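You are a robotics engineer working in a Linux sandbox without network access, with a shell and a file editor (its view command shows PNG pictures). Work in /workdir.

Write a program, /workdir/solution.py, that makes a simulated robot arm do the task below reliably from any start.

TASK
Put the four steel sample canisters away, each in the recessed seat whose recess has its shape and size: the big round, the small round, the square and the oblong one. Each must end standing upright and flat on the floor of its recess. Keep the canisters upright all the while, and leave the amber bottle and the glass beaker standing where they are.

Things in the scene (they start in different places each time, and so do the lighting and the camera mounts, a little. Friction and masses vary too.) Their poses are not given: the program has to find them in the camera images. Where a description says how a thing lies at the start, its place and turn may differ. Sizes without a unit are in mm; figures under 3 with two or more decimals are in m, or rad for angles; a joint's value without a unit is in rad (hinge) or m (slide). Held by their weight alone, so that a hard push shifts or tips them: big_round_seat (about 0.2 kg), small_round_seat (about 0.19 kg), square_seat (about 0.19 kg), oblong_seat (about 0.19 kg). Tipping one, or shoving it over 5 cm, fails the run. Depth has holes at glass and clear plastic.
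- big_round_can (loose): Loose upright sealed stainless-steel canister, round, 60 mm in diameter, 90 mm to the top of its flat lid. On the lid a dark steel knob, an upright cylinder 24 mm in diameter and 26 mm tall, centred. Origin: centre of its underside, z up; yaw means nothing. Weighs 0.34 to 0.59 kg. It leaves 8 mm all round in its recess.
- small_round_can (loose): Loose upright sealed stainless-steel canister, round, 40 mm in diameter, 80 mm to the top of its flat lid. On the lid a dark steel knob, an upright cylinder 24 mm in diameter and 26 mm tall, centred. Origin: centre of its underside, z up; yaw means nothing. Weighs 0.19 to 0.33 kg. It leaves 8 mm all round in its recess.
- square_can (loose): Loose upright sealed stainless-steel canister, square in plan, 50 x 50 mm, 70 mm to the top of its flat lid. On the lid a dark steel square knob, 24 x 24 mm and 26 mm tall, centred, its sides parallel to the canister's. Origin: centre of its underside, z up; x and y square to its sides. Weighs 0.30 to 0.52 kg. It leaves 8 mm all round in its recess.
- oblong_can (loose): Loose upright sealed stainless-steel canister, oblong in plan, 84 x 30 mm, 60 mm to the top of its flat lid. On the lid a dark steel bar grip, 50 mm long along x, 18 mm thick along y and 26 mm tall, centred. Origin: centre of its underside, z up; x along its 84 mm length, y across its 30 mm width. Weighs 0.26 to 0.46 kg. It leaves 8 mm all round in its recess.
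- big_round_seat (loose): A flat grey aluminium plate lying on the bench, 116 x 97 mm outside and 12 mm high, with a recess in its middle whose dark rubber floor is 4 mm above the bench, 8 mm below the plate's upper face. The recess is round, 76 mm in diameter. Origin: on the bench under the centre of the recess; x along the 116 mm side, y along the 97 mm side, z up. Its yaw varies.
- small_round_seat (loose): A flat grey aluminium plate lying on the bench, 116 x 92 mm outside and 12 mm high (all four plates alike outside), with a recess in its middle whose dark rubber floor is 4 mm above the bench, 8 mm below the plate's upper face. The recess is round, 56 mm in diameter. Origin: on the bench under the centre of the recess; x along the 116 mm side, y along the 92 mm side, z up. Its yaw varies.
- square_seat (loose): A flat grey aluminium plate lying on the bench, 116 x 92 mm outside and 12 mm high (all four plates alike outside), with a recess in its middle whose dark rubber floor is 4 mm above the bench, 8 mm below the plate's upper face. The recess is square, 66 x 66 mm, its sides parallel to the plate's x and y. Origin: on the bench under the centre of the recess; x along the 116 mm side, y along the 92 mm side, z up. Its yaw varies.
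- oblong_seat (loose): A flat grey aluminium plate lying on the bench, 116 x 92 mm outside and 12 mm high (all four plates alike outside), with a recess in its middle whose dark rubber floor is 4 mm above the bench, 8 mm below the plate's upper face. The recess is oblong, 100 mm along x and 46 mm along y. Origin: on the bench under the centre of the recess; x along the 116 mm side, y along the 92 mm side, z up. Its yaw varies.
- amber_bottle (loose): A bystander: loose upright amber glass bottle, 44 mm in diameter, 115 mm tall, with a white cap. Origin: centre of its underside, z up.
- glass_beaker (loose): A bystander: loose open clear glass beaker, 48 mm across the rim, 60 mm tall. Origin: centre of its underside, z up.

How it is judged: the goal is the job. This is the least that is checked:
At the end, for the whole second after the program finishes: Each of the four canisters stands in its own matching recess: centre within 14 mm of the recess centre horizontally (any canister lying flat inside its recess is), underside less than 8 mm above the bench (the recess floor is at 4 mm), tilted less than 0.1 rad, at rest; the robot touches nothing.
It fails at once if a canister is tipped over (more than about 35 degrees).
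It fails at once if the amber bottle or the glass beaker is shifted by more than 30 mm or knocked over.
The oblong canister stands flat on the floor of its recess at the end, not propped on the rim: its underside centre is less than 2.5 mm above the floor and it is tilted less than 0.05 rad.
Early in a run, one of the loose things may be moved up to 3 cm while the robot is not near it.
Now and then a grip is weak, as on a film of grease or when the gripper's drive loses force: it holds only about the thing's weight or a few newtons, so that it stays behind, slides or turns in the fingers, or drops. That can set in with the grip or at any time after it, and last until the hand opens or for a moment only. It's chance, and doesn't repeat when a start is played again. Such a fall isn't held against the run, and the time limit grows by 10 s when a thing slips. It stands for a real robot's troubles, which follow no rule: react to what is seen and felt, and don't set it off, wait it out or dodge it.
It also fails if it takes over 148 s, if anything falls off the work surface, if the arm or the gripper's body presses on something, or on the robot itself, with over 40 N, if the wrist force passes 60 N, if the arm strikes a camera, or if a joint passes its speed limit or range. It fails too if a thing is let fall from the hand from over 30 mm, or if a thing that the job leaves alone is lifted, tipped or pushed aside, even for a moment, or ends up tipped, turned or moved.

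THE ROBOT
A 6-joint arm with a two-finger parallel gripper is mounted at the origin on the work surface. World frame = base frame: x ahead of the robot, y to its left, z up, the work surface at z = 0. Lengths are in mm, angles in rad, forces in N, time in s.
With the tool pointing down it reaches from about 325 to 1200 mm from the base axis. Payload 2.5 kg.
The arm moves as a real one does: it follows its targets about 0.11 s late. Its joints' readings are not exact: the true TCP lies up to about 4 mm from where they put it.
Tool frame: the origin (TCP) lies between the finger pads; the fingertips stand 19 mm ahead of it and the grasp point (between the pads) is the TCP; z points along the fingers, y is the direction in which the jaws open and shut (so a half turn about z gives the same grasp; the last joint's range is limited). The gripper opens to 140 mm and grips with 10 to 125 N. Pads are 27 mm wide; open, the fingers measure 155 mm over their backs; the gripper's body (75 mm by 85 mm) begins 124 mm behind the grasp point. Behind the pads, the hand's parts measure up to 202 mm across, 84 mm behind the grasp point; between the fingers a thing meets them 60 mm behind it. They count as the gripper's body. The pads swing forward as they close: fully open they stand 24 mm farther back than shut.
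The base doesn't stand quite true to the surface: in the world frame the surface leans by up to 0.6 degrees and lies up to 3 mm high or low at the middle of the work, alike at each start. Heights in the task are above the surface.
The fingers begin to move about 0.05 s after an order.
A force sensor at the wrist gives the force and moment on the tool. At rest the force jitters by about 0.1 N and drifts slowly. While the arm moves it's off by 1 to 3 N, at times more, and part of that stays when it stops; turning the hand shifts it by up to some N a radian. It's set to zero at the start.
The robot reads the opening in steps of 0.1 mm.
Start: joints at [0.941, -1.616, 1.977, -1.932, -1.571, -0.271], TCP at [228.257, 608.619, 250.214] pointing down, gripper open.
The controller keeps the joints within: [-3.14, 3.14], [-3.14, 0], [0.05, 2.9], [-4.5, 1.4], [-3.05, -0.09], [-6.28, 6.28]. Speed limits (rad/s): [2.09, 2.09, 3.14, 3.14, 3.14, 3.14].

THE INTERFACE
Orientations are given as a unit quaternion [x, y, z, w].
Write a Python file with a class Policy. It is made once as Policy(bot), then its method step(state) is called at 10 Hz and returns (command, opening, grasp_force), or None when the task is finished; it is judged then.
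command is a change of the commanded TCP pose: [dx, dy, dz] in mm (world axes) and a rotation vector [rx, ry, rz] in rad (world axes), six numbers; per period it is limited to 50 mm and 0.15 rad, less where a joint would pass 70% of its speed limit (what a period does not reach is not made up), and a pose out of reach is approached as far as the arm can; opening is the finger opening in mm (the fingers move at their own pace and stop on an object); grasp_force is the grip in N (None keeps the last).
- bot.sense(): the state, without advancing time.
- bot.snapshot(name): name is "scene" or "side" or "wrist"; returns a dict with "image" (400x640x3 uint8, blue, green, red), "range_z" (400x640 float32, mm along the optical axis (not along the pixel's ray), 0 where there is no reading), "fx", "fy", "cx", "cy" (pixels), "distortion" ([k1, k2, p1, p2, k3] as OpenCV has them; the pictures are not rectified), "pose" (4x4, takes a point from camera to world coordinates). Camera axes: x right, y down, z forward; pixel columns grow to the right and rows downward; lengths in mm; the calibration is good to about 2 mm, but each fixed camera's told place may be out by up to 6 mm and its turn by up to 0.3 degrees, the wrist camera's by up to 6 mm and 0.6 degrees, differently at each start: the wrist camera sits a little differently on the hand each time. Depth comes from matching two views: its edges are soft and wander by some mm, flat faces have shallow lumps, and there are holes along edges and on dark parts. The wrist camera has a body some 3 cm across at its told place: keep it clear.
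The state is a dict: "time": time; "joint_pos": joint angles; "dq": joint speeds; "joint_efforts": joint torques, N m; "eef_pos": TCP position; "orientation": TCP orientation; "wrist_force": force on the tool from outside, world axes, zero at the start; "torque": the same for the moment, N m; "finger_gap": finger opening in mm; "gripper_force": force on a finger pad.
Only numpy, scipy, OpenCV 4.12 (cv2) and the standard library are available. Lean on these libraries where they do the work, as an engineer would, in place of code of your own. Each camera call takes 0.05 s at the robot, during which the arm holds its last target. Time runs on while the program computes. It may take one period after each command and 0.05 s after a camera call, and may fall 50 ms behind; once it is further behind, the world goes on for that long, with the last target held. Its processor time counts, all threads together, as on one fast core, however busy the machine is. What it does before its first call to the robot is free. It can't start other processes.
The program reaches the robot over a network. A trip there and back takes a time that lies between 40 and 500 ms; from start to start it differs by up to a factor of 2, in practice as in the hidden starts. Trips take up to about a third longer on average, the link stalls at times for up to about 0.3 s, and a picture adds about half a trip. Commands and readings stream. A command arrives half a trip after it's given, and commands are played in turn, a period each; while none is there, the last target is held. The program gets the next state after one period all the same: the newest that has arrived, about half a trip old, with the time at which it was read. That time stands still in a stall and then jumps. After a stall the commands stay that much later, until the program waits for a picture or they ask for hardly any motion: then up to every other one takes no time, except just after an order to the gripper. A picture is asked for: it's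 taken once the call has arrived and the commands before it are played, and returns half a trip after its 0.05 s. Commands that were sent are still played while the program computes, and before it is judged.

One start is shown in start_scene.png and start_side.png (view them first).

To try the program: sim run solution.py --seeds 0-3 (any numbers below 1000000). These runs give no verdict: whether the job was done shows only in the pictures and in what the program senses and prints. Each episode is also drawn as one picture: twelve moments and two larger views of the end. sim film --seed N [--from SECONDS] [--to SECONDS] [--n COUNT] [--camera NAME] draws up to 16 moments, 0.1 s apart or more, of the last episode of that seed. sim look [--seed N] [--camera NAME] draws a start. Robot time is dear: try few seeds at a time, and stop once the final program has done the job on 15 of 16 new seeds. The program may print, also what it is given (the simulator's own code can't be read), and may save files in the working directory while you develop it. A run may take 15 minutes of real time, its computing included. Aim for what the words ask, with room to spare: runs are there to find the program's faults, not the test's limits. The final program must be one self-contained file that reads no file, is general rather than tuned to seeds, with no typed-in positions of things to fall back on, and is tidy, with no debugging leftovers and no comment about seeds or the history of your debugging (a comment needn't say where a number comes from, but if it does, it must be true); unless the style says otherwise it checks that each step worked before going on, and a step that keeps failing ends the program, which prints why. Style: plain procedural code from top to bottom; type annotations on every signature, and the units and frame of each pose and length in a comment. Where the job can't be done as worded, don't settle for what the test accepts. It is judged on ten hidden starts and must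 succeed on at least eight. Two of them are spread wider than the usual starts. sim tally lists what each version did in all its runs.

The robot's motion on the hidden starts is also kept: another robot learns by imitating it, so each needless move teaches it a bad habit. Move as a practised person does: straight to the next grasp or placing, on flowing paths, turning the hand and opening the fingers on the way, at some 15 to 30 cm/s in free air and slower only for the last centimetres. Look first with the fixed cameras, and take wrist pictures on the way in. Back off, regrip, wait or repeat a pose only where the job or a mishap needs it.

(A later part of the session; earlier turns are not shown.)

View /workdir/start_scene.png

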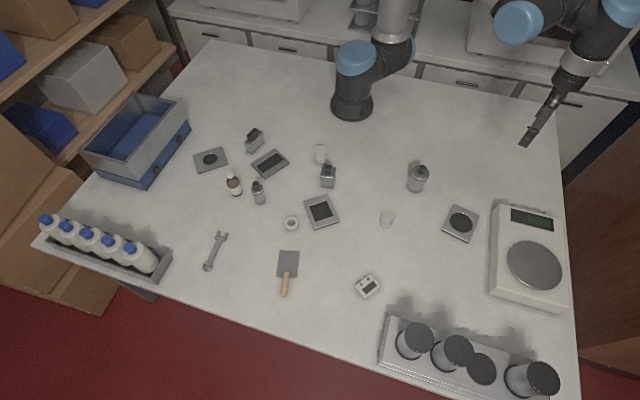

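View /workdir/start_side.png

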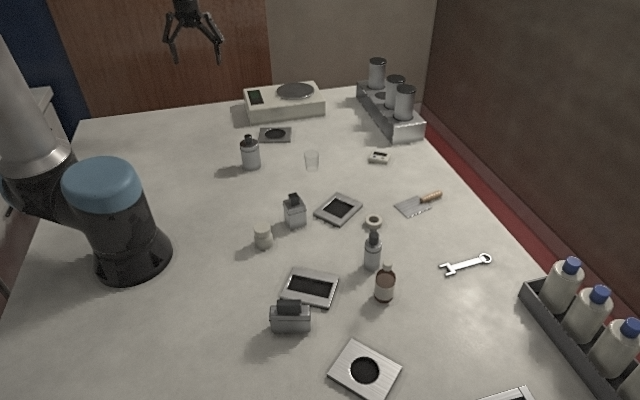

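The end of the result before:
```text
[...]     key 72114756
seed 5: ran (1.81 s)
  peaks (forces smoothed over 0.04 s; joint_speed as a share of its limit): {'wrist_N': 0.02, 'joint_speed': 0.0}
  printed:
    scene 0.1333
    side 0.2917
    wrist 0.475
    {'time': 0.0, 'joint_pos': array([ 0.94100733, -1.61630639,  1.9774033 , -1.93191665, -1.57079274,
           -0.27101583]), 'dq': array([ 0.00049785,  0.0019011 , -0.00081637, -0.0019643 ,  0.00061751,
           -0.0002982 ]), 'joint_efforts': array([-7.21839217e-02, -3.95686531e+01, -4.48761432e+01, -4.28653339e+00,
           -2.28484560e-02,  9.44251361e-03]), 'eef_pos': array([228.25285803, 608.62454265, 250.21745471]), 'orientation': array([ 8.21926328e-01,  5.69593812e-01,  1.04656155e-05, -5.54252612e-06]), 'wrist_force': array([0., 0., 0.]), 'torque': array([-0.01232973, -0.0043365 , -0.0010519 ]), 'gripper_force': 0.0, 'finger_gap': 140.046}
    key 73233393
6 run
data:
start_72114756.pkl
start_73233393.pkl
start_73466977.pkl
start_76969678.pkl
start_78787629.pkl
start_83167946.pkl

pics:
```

```bash
cd /workdir; i=0; for k in 73466977 78787629 76969678 83167946 72114756 73233393; do mv data/start_$k.pkl data/s$i.pkl; i=$((i+1)); done
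cat > v1.py <<'E'
import pickle,numpy as np,cv2
from scipy.spatial.transform import Rotation as R
np.set_printoptions(precision=4,suppress=True)
rows=[]
for i in range(6):
    d=pickle.load(open(f'data/s{i}.pkl','rb'))
    if i<2:
      for n in('scene','side','wrist'):
        print(n,{k:v for k,v in d[n].items() if k not in('image','range_z')})
    T=np.eye(4);T[:3,:3]=R.from_quat(d['state']['orientation']).as_matrix();T[:3,3]=d['state']['eef_pos']
    print(np.linalg.inv(T)@d['wrist']['pose'])
    rows.append(np.hstack([d[n]['image'] for n in('scene','side','wrist')]))
cv2.imwrite('a.png',np.vstack(rows[:3]));cv2.imwrite('b.png',np.vstack(rows[3:]))
E
python3 v1.py
```

View /workdir/a.png

View /workdir/b.png

```text
scene {'fx': 325.26003349699266, 'fy': 325.26003349699266, 'cx': 320.0850862491601, 'cy': 195.31108270754942, 'distortion': array([-0.012,  0.   ,  0.   ,  0.   ,  0.   ]), 'pose': array([[  -0.3558,    0.7908,   -0.4981, 1086.0143],
       [   0.9346,    0.3005,   -0.1905,  245.3362],
       [  -0.001 ,   -0.5333,   -0.8459, 1004.4043],
       [   0.    ,    0.    ,    0.    ,    1.    ]])}
side {'fx': 414.1358852793378, 'fy': 414.1358852793378, 'cx': 322.25977459965276, 'cy': 199.04182240781748, 'distortion': array([-0.0196,  0.    ,  0.    ,  0.    ,  0.    ]), 'pose': array([[   0.9595,   -0.1759,    0.2201,  279.2823],
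       [  -0.2817,   -0.6206,    0.7318, -822.1766],
       [   0.0079,   -0.7642,   -0.645 ,  772.2377],
       [   0.    ,    0.    ,    0.    ,    1.    ]])}
wrist {'fx': 433.58425428233426, 'fy': 433.58425428233426, 'cx': 316.489971908206, 'cy': 196.1793325096244, 'distortion': array([-0.0998,  0.    ,  0.    ,  0.    ,  0.    ]), 'pose': array([[  0.9362,  -0.3417,  -0.082 , 264.1882],
       [ -0.3514,  -0.9106,  -0.2177, 678.2044],
       [ -0.0002,   0.2326,  -0.9726, 455.1759],
       [  0.    ,   0.    ,   0.    ,   1.    ]])}
[[  -0.0003   -0.9726   -0.2326   77.7799]
 [   1.       -0.0003   -0.0003    9.2059]
 [   0.0003   -0.2326    0.9726 -204.9726]
 [   0.        0.        0.        1.    ]]
scene {'fx': 325.26003349699266, 'fy': 325.26003349699266, 'cx': 320.0850862491601, 'cy': 195.31108270754942, 'distortion': array([-0.012,  0.   ,  0.   ,  0.   ,  0.   ]), 'pose': array([[  -0.3093,    0.8012,   -0.5122, 1088.7699],
       [   0.9509,    0.2595,   -0.1684,  223.5895],
       [  -0.002 ,   -0.5391,   -0.8422,  966.2146],
       [   0.    ,    0.    ,    0.    ,    1.    ]])}
side {'fx': 414.1358852793378, 'fy': 414.1358852793378, 'cx': 322.25977459965276, 'cy': 199.04182240781748, 'distortion': array([-0.0196,  0.    ,  0.    ,  0.    ,  0.    ]), 'pose': array([[   0.9527,   -0.2128,    0.2172,  278.8632],
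       [  -0.3034,   -0.6192,    0.7242, -807.7229],
       [  -0.0196,   -0.7558,   -0.6545,  786.5313],
       [   0.    ,    0.    ,    0.    ,    1.    ]])}
wrist {'fx': 433.58425428233426, 'fy': 433.58425428233426, 'cx': 316.489971908206, 'cy': 196.1793325096244, 'distortion': array([-0.0998,  0.    ,  0.    ,  0.    ,  0.    ]), 'pose': array([[  0.9362,  -0.3417,  -0.082 , 264.1887],
       [ -0.3514,  -0.9106,  -0.2177, 678.204 ],
       [ -0.0002,   0.2326,  -0.9726, 455.1832],
       [  0.    ,   0.    ,   0.    ,   1.    ]])}
[[  -0.0003   -0.9726   -0.2326   77.77  ]
 [   1.       -0.0002   -0.0003    9.2104]
 [   0.0003   -0.2326    0.9726 -204.9732]
 [   0.        0.        0.        1.    ]]
[[  -0.0003   -0.9726   -0.2326   77.7656]
 [   1.       -0.0002   -0.0003    9.2191]
 [   0.0003   -0.2326    0.9726 -204.9886]
 [   0.        0.        0.        1.    ]]
[[  -0.0003   -0.9726   -0.2326   77.7665]
 [   1.       -0.0002   -0.0003    9.2152]
 [   0.0002   -0.2326    0.9726 -204.9678]
 [   0.        0.        0.        1.    ]]
[[  -0.0003   -0.9726   -0.2326   77.7767]
 [   1.       -0.0002   -0.0003    9.2151]
 [   0.0002   -0.2326    0.9726 -204.9809]
 [   0.        0.        0.        1.    ]]
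[[  -0.0003   -0.9726   -0.2326   77.7631]
 [   1.       -0.0003   -0.0003    9.2154]
 [   0.0003   -0.2326    0.9726 -204.9665]
 [   0.        0.        0.        1.    ]]
```

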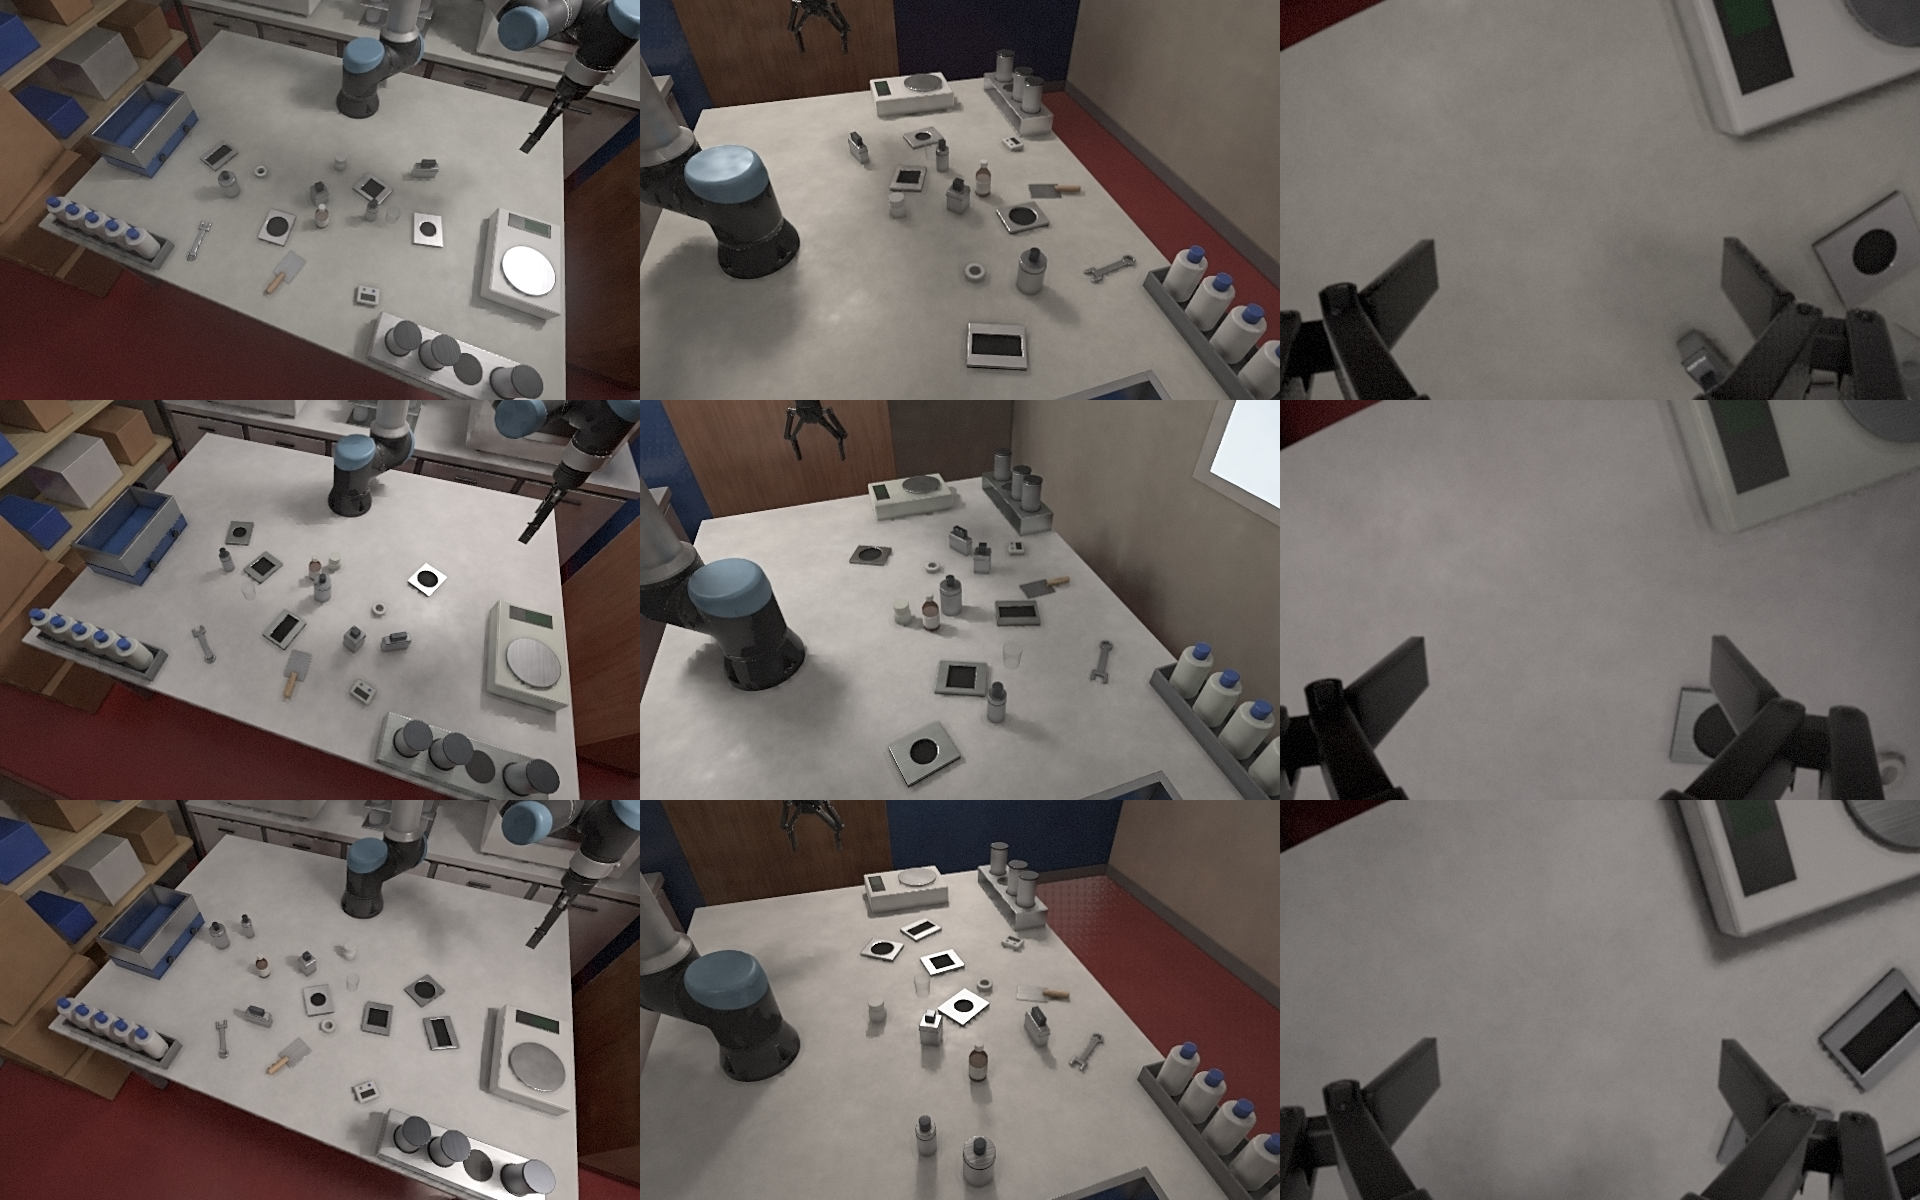

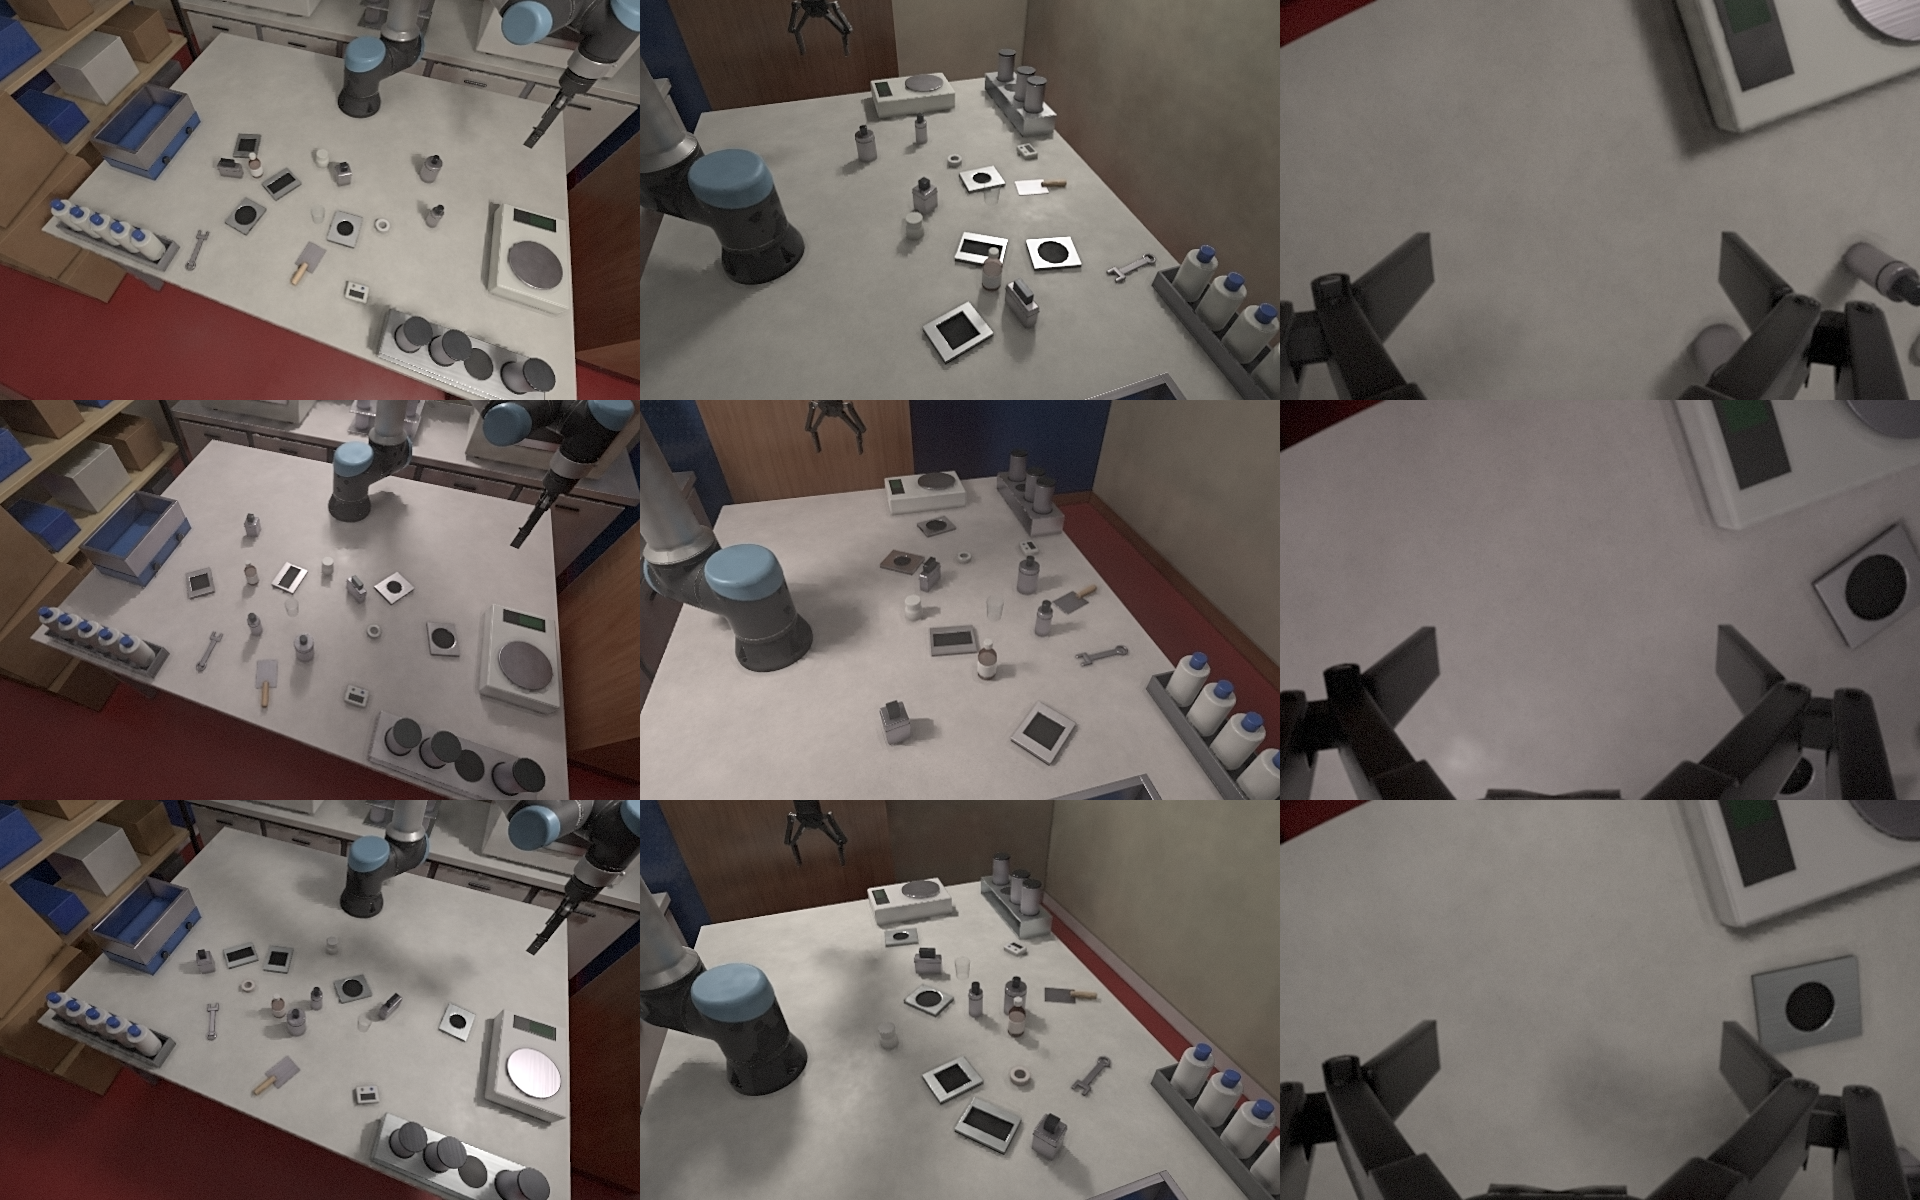

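```bash
cd /workdir; cat > u.py <<'E'
import pickle,numpy as np,cv2
np.set_printoptions(precision=2,suppress=True,linewidth=200)
def K(s): return np.array([[s['fx'],0,s['cx']],[0,s['fy'],s['cy']],[0,0,1]])
def cloud(s):
    u,v=np.meshgrid(np.arange(640.),np.arange(400.))
    p=cv2.undistortPoints(np.stack([u,v],-1).reshape(-1,1,2),K(s),s['distortion']).reshape(400,640,2)
    P=np.dstack([p,np.ones((400,640))])*s['range_z'][...,None]
    return P@s['pose'][:3,:3].T+s['pose'][:3,3]
def col(h,ok,lo=-10,hi=130):
    c=cv2.applyColorMap(np.clip((h-lo)/(hi-lo)*255,0,255).astype(np.uint8),cv2.COLORMAP_TURBO);c[~ok]=0;return c
def plane(P,ok):
    p=P[ok&(abs(P[...,2])<20)&(P[...,0]>200)&(P[...,0]<850)&(abs(P[...,1])<700)]
    A=np.c_[p[:,:2]-[550,0],np.ones(len(p))];m=np.ones(len(p),bool)
    for t in(8,5,4,4):
        c=np.linalg.lstsq(A[m],p[m,2],rcond=None)[0];r=p[:,2]-A@c;m=abs(r)<t
    return c,r[m].std()
E
cat > v2.py <<'E'
from u import *
for i in range(6):
    d=pickle.load(open(f'data/s{i}.pkl','rb'))
    for n in('scene','side','wrist'):
        c,sd=plane(cloud(d[n]),d[n]['range_z']>0);print(i,n,c*[1000,1000,1],sd)
d=pickle.load(open(f'data/s3.pkl','rb'))
rows=[]
for n,sl in(('scene',np.s_[110:270,180:500]),('side',np.s_[100:370,180:500]),('wrist',np.s_[200:400,320:640])):
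    s=d[n];rows.append(cv2.resize(np.hstack([s['image'][sl],col(cloud(s)[...,2],s['range_z']>0)[sl]]),None,fx=3,fy=3,interpolation=cv2.INTER_NEAREST))
cv2.imwrite('a.png',np.vstack(rows))
rows=[]
for i in (0,1,4):
  d=pickle.load(open(f'data/s{i}.pkl','rb'));r=[]
  for n in('scene','side'):
    P=cloud(d[n])[d[n]['range_z']>0];P=P[P[:,2]<200]
    H=np.full((267,467),-99.);ij=((P[:,:2]-[150,-700])/3).astype(int);m=(ij>=0).all(1)&(ij<H.shape).all(1)
    np.maximum.at(H,tuple(ij[m].T),P[m,2]);r.append(cv2.resize(col(H,H>-50),None,fx=2,fy=2,interpolation=0))
  rows.append(np.hstack(r))
cv2.imwrite('b.png',np.vstack(rows))
E
python3 v2.py
```

View /workdir/a.png

View /workdir/b.png

```text
0 scene [-4.95 -5.    6.7 ] 1.8690640324325798
0 side [-5.8  -7.16  0.01] 1.727071083019314
0 wrist [-13.06  -8.4   -1.03] 0.9609674379439618
1 scene [ 0.11 -5.89 -3.66] 1.8349482330715114
1 side [ -3.64 -10.5   -1.07] 1.772443634938718
1 wrist [ -8.54 -11.13   2.17] 0.9467272453703403
2 scene [-0.51 -3.28 -0.56] 1.8798890648572446
2 side [ 3.85 -7.95  1.71] 1.7566783922209297
2 wrist [  0.75 -11.49   3.25] 1.07331171686305
3 scene [  0.93 -10.35   2.04] 1.8581875622596833
3 side [ -0.58 -15.08  -0.36] 1.7279335841988674
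3 wrist [-10.38  -9.96   1.1 ] 0.9021292502491024
4 scene [-3.5  -7.51  5.25] 1.8610922380741317
4 side [-3.53 -7.57  1.02] 1.7561986452168368
4 wrist [ -6.68 -11.07  -4.08] 1.0490595650089796
5 scene [ -3.4  -10.23   5.94] 1.857157389908412
5 side [-0.15 -7.16  6.13] 1.7481113226161202
5 wrist [-4.05 -8.71 -1.45] 0.9727076200423906
```

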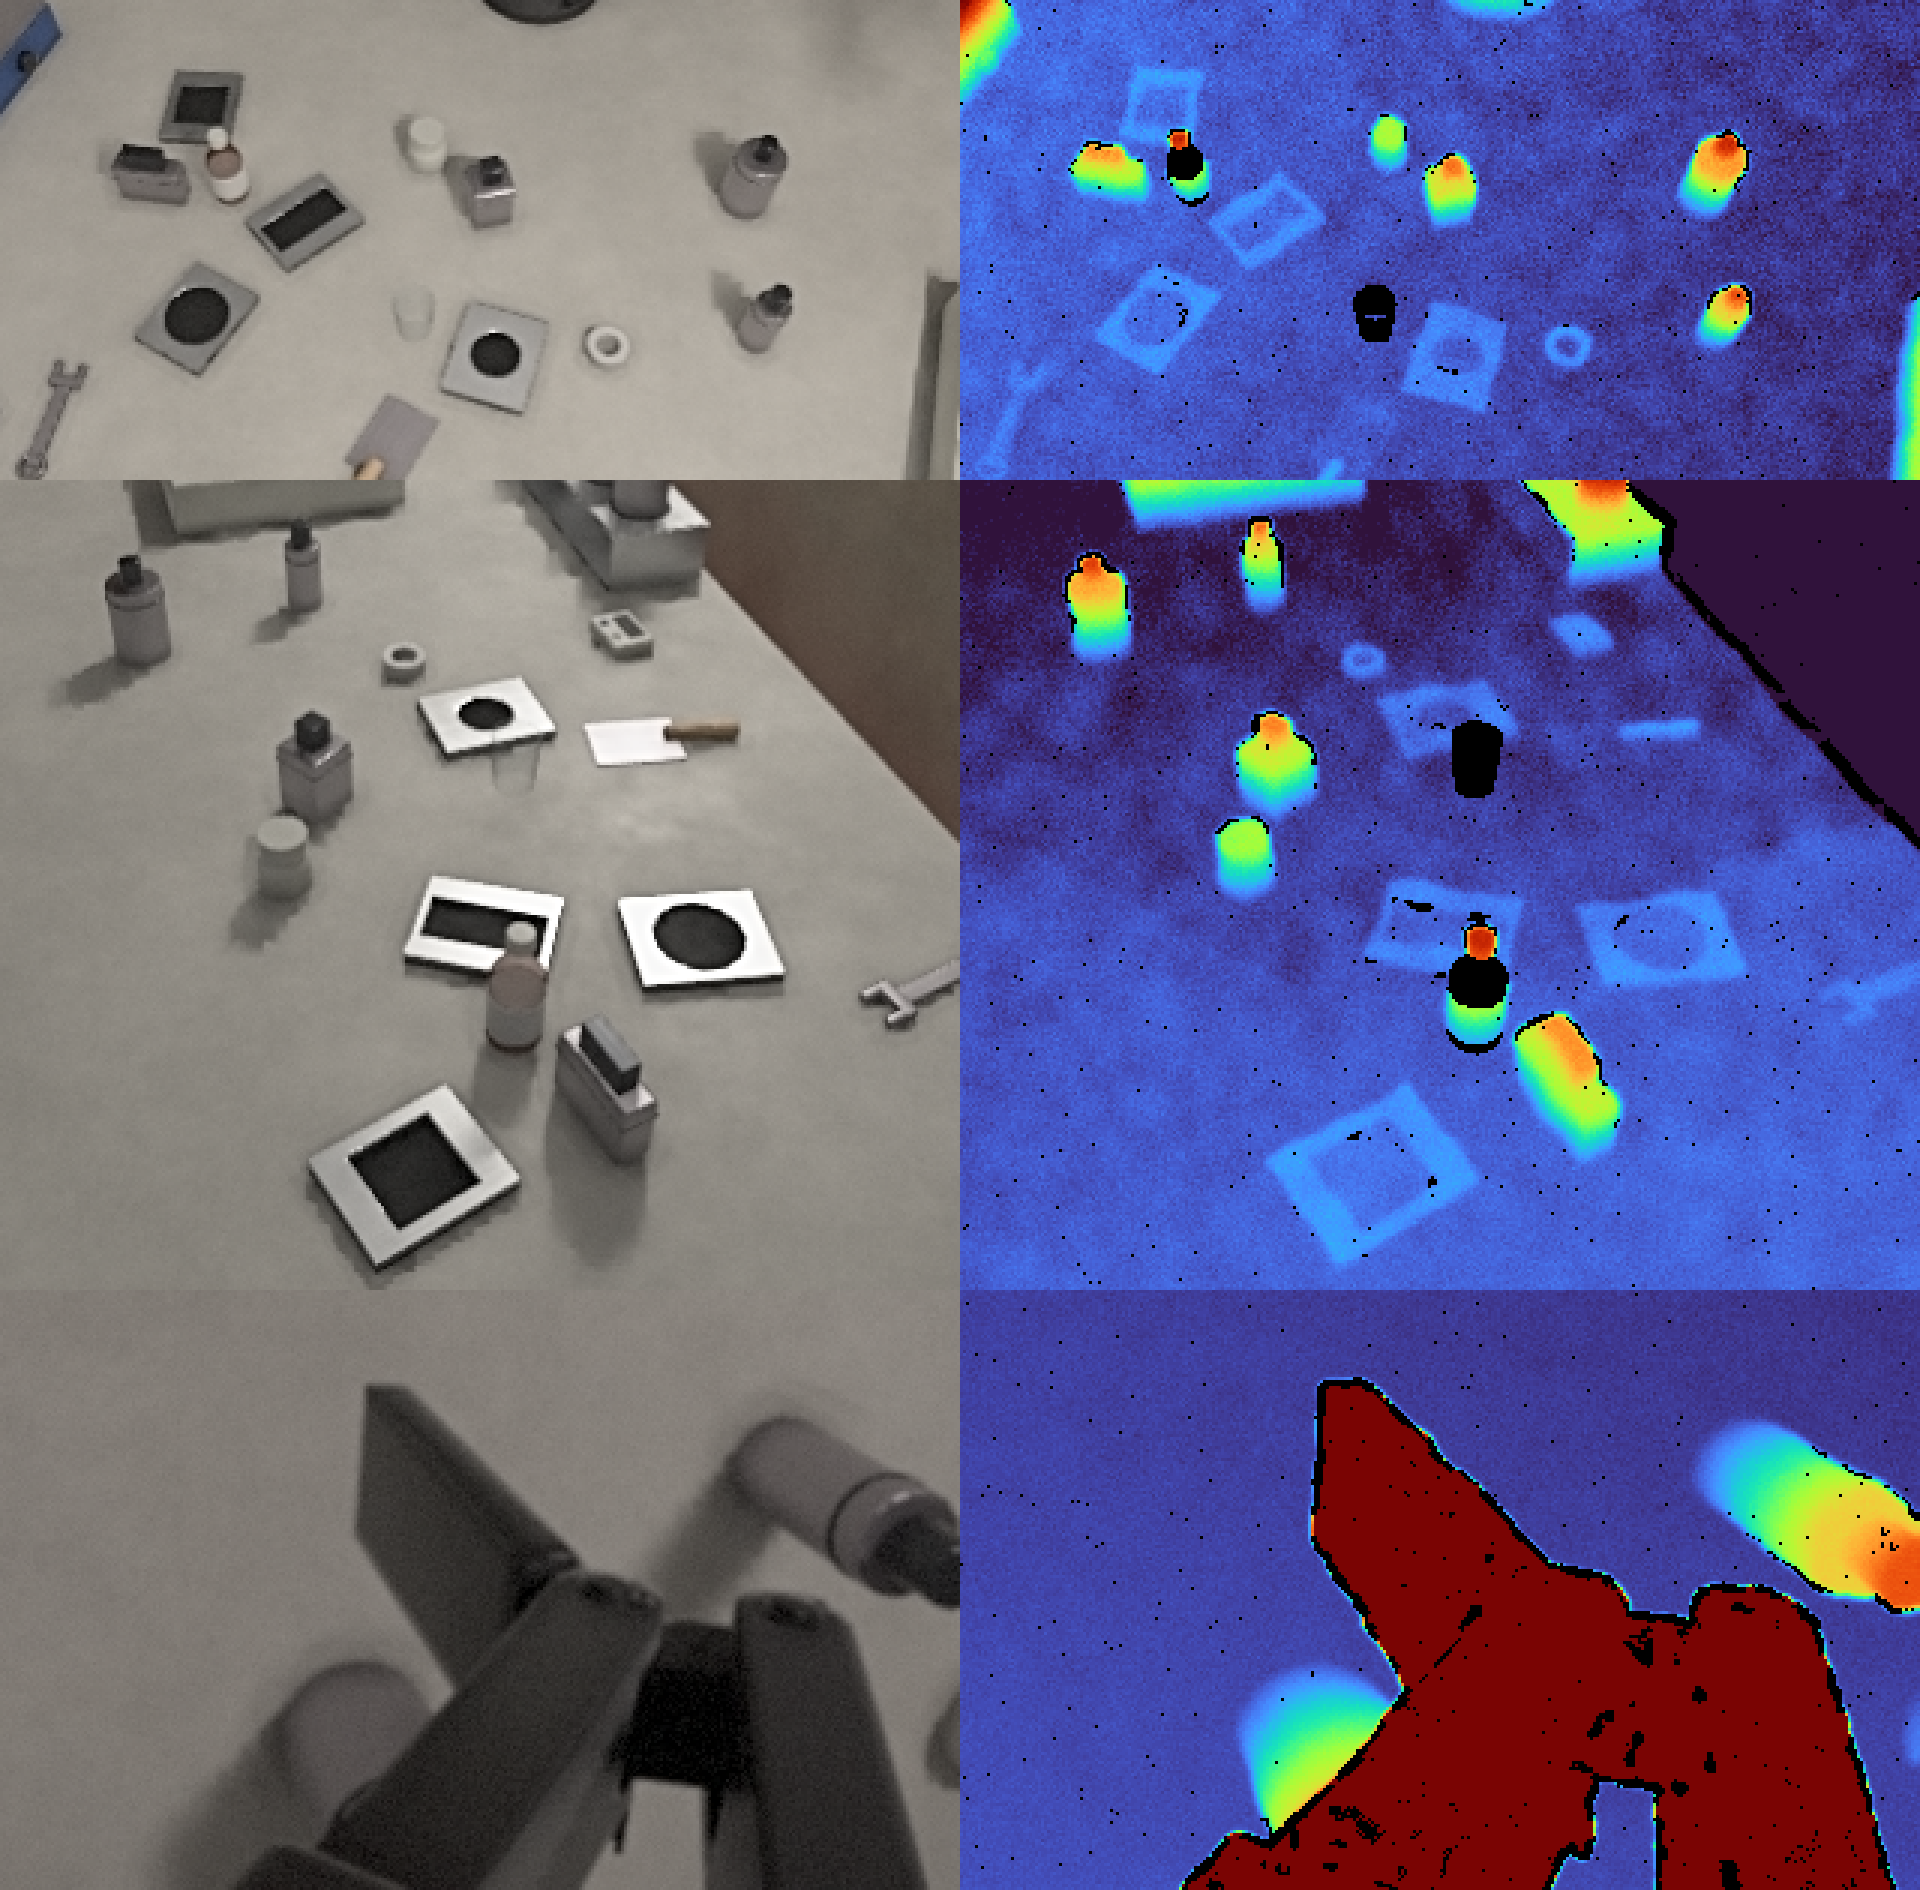

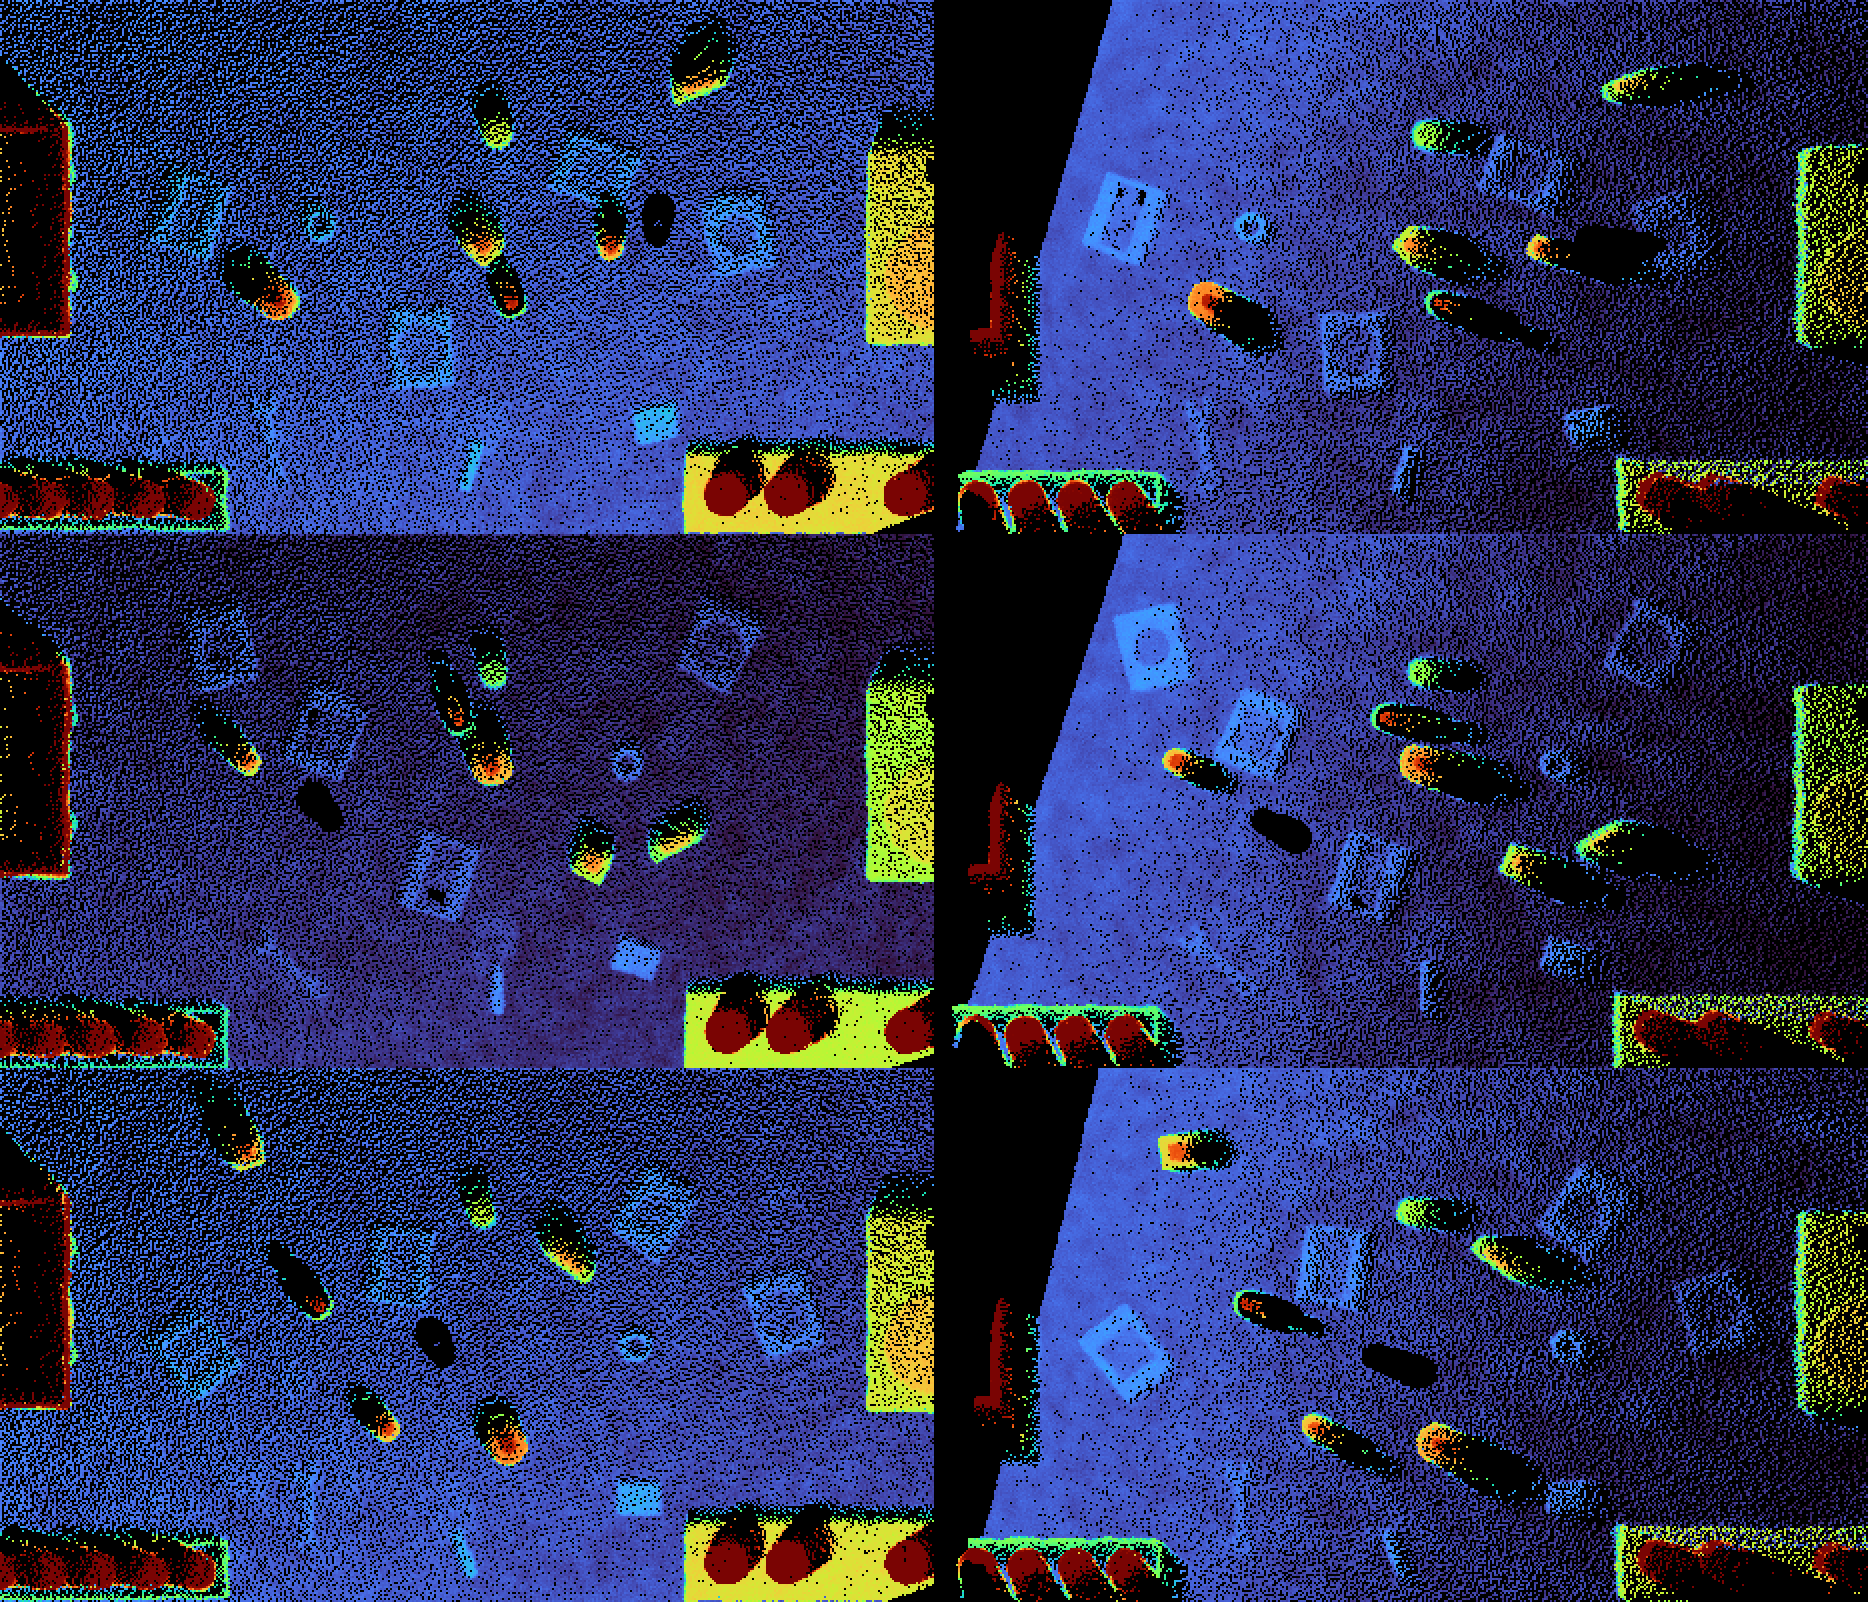

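```bash
cd /workdir; cat > v3.py <<'E'
from u import *
from scipy.spatial.transform import Rotation as R
rows=[]
for i in range(6):
    d=pickle.load(open(f'data/s{i}.pkl','rb'));s=dict(d['wrist'])
    T=np.eye(4);T[:3,:3]=R.from_quat(d['state']['orientation']).as_matrix();T[:3,3]=d['state']['eef_pos']
    M=np.linalg.inv(T)@s['pose'];s['pose']=M;P=cloud(s)
    ok=cv2.erode(((s['range_z']>0)&(s['range_z']<240)).astype(np.uint8),np.ones((7,7)))>0
    im=cv2.resize(cv2.convertScaleAbs(s['image'],alpha=1.8),None,fx=4,fy=4,interpolation=cv2.INTER_CUBIC)
    for sg in(-1,1):
        q=P[ok&(P[...,2]>-45)&(abs(P[...,0])<8)&(sg*P[...,1]>0)]
        print(i,sg,len(q),np.median(q[:,1]),q[:,1].std(),q[:,2].max())
        pts=np.array([[-13.5,70,-50],[-13.5,70,-5],[13.5,70,-5],[13.5,77.5,-5],[13.5,77.5,-50]])*[1,sg,1]
        c=(pts-M[:3,3])@M[:3,:3];uv=cv2.projectPoints(c,np.zeros(3),np.zeros(3),K(s),s['distortion'])[0]
        cv2.polylines(im,[np.round(uv*4+1.5).astype(np.int32)],False,(0,255,0))
    rows.append(np.hstack([im[860:1380,280:720],im[860:1380,1680:2120]]))
cv2.imwrite('a.png',np.vstack([np.hstack(rows[k:k+2]) for k in(0,2,4)]))
E
python3 v3.py
```

View /workdir/a.png

```text
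0 -1 735 -69.51411671261066 0.32833691785600805 -12.371066878795801
0 1 622 70.60051888281177 0.31047126224884314 -11.439690716816187
1 -1 952 -74.9977717970118 0.3697834295534434 -11.212529129104183
1 1 594 64.9377762349647 0.2600566562266781 -12.743800766134626
2 -1 1018 -70.15603694021507 0.384162036755467 -8.885396895769958
2 1 632 69.88209875730755 0.31976684166376107 -11.011792186935452
3 -1 1058 -71.18556453409887 0.3826744781135859 -11.954839744256219
3 1 648 69.16500849108526 0.30552002054386923 -13.193180054181028
4 -1 996 -71.16476269791042 0.35784014962524924 -6.278516669232175
4 1 714 69.18719711263384 0.3409473881421506 -6.649108815463336
5 -1 777 -69.78542366634433 0.3335638003513306 -8.36878112923867
5 1 559 70.56407133171327 0.3833754060661963 -9.717699290569442
```

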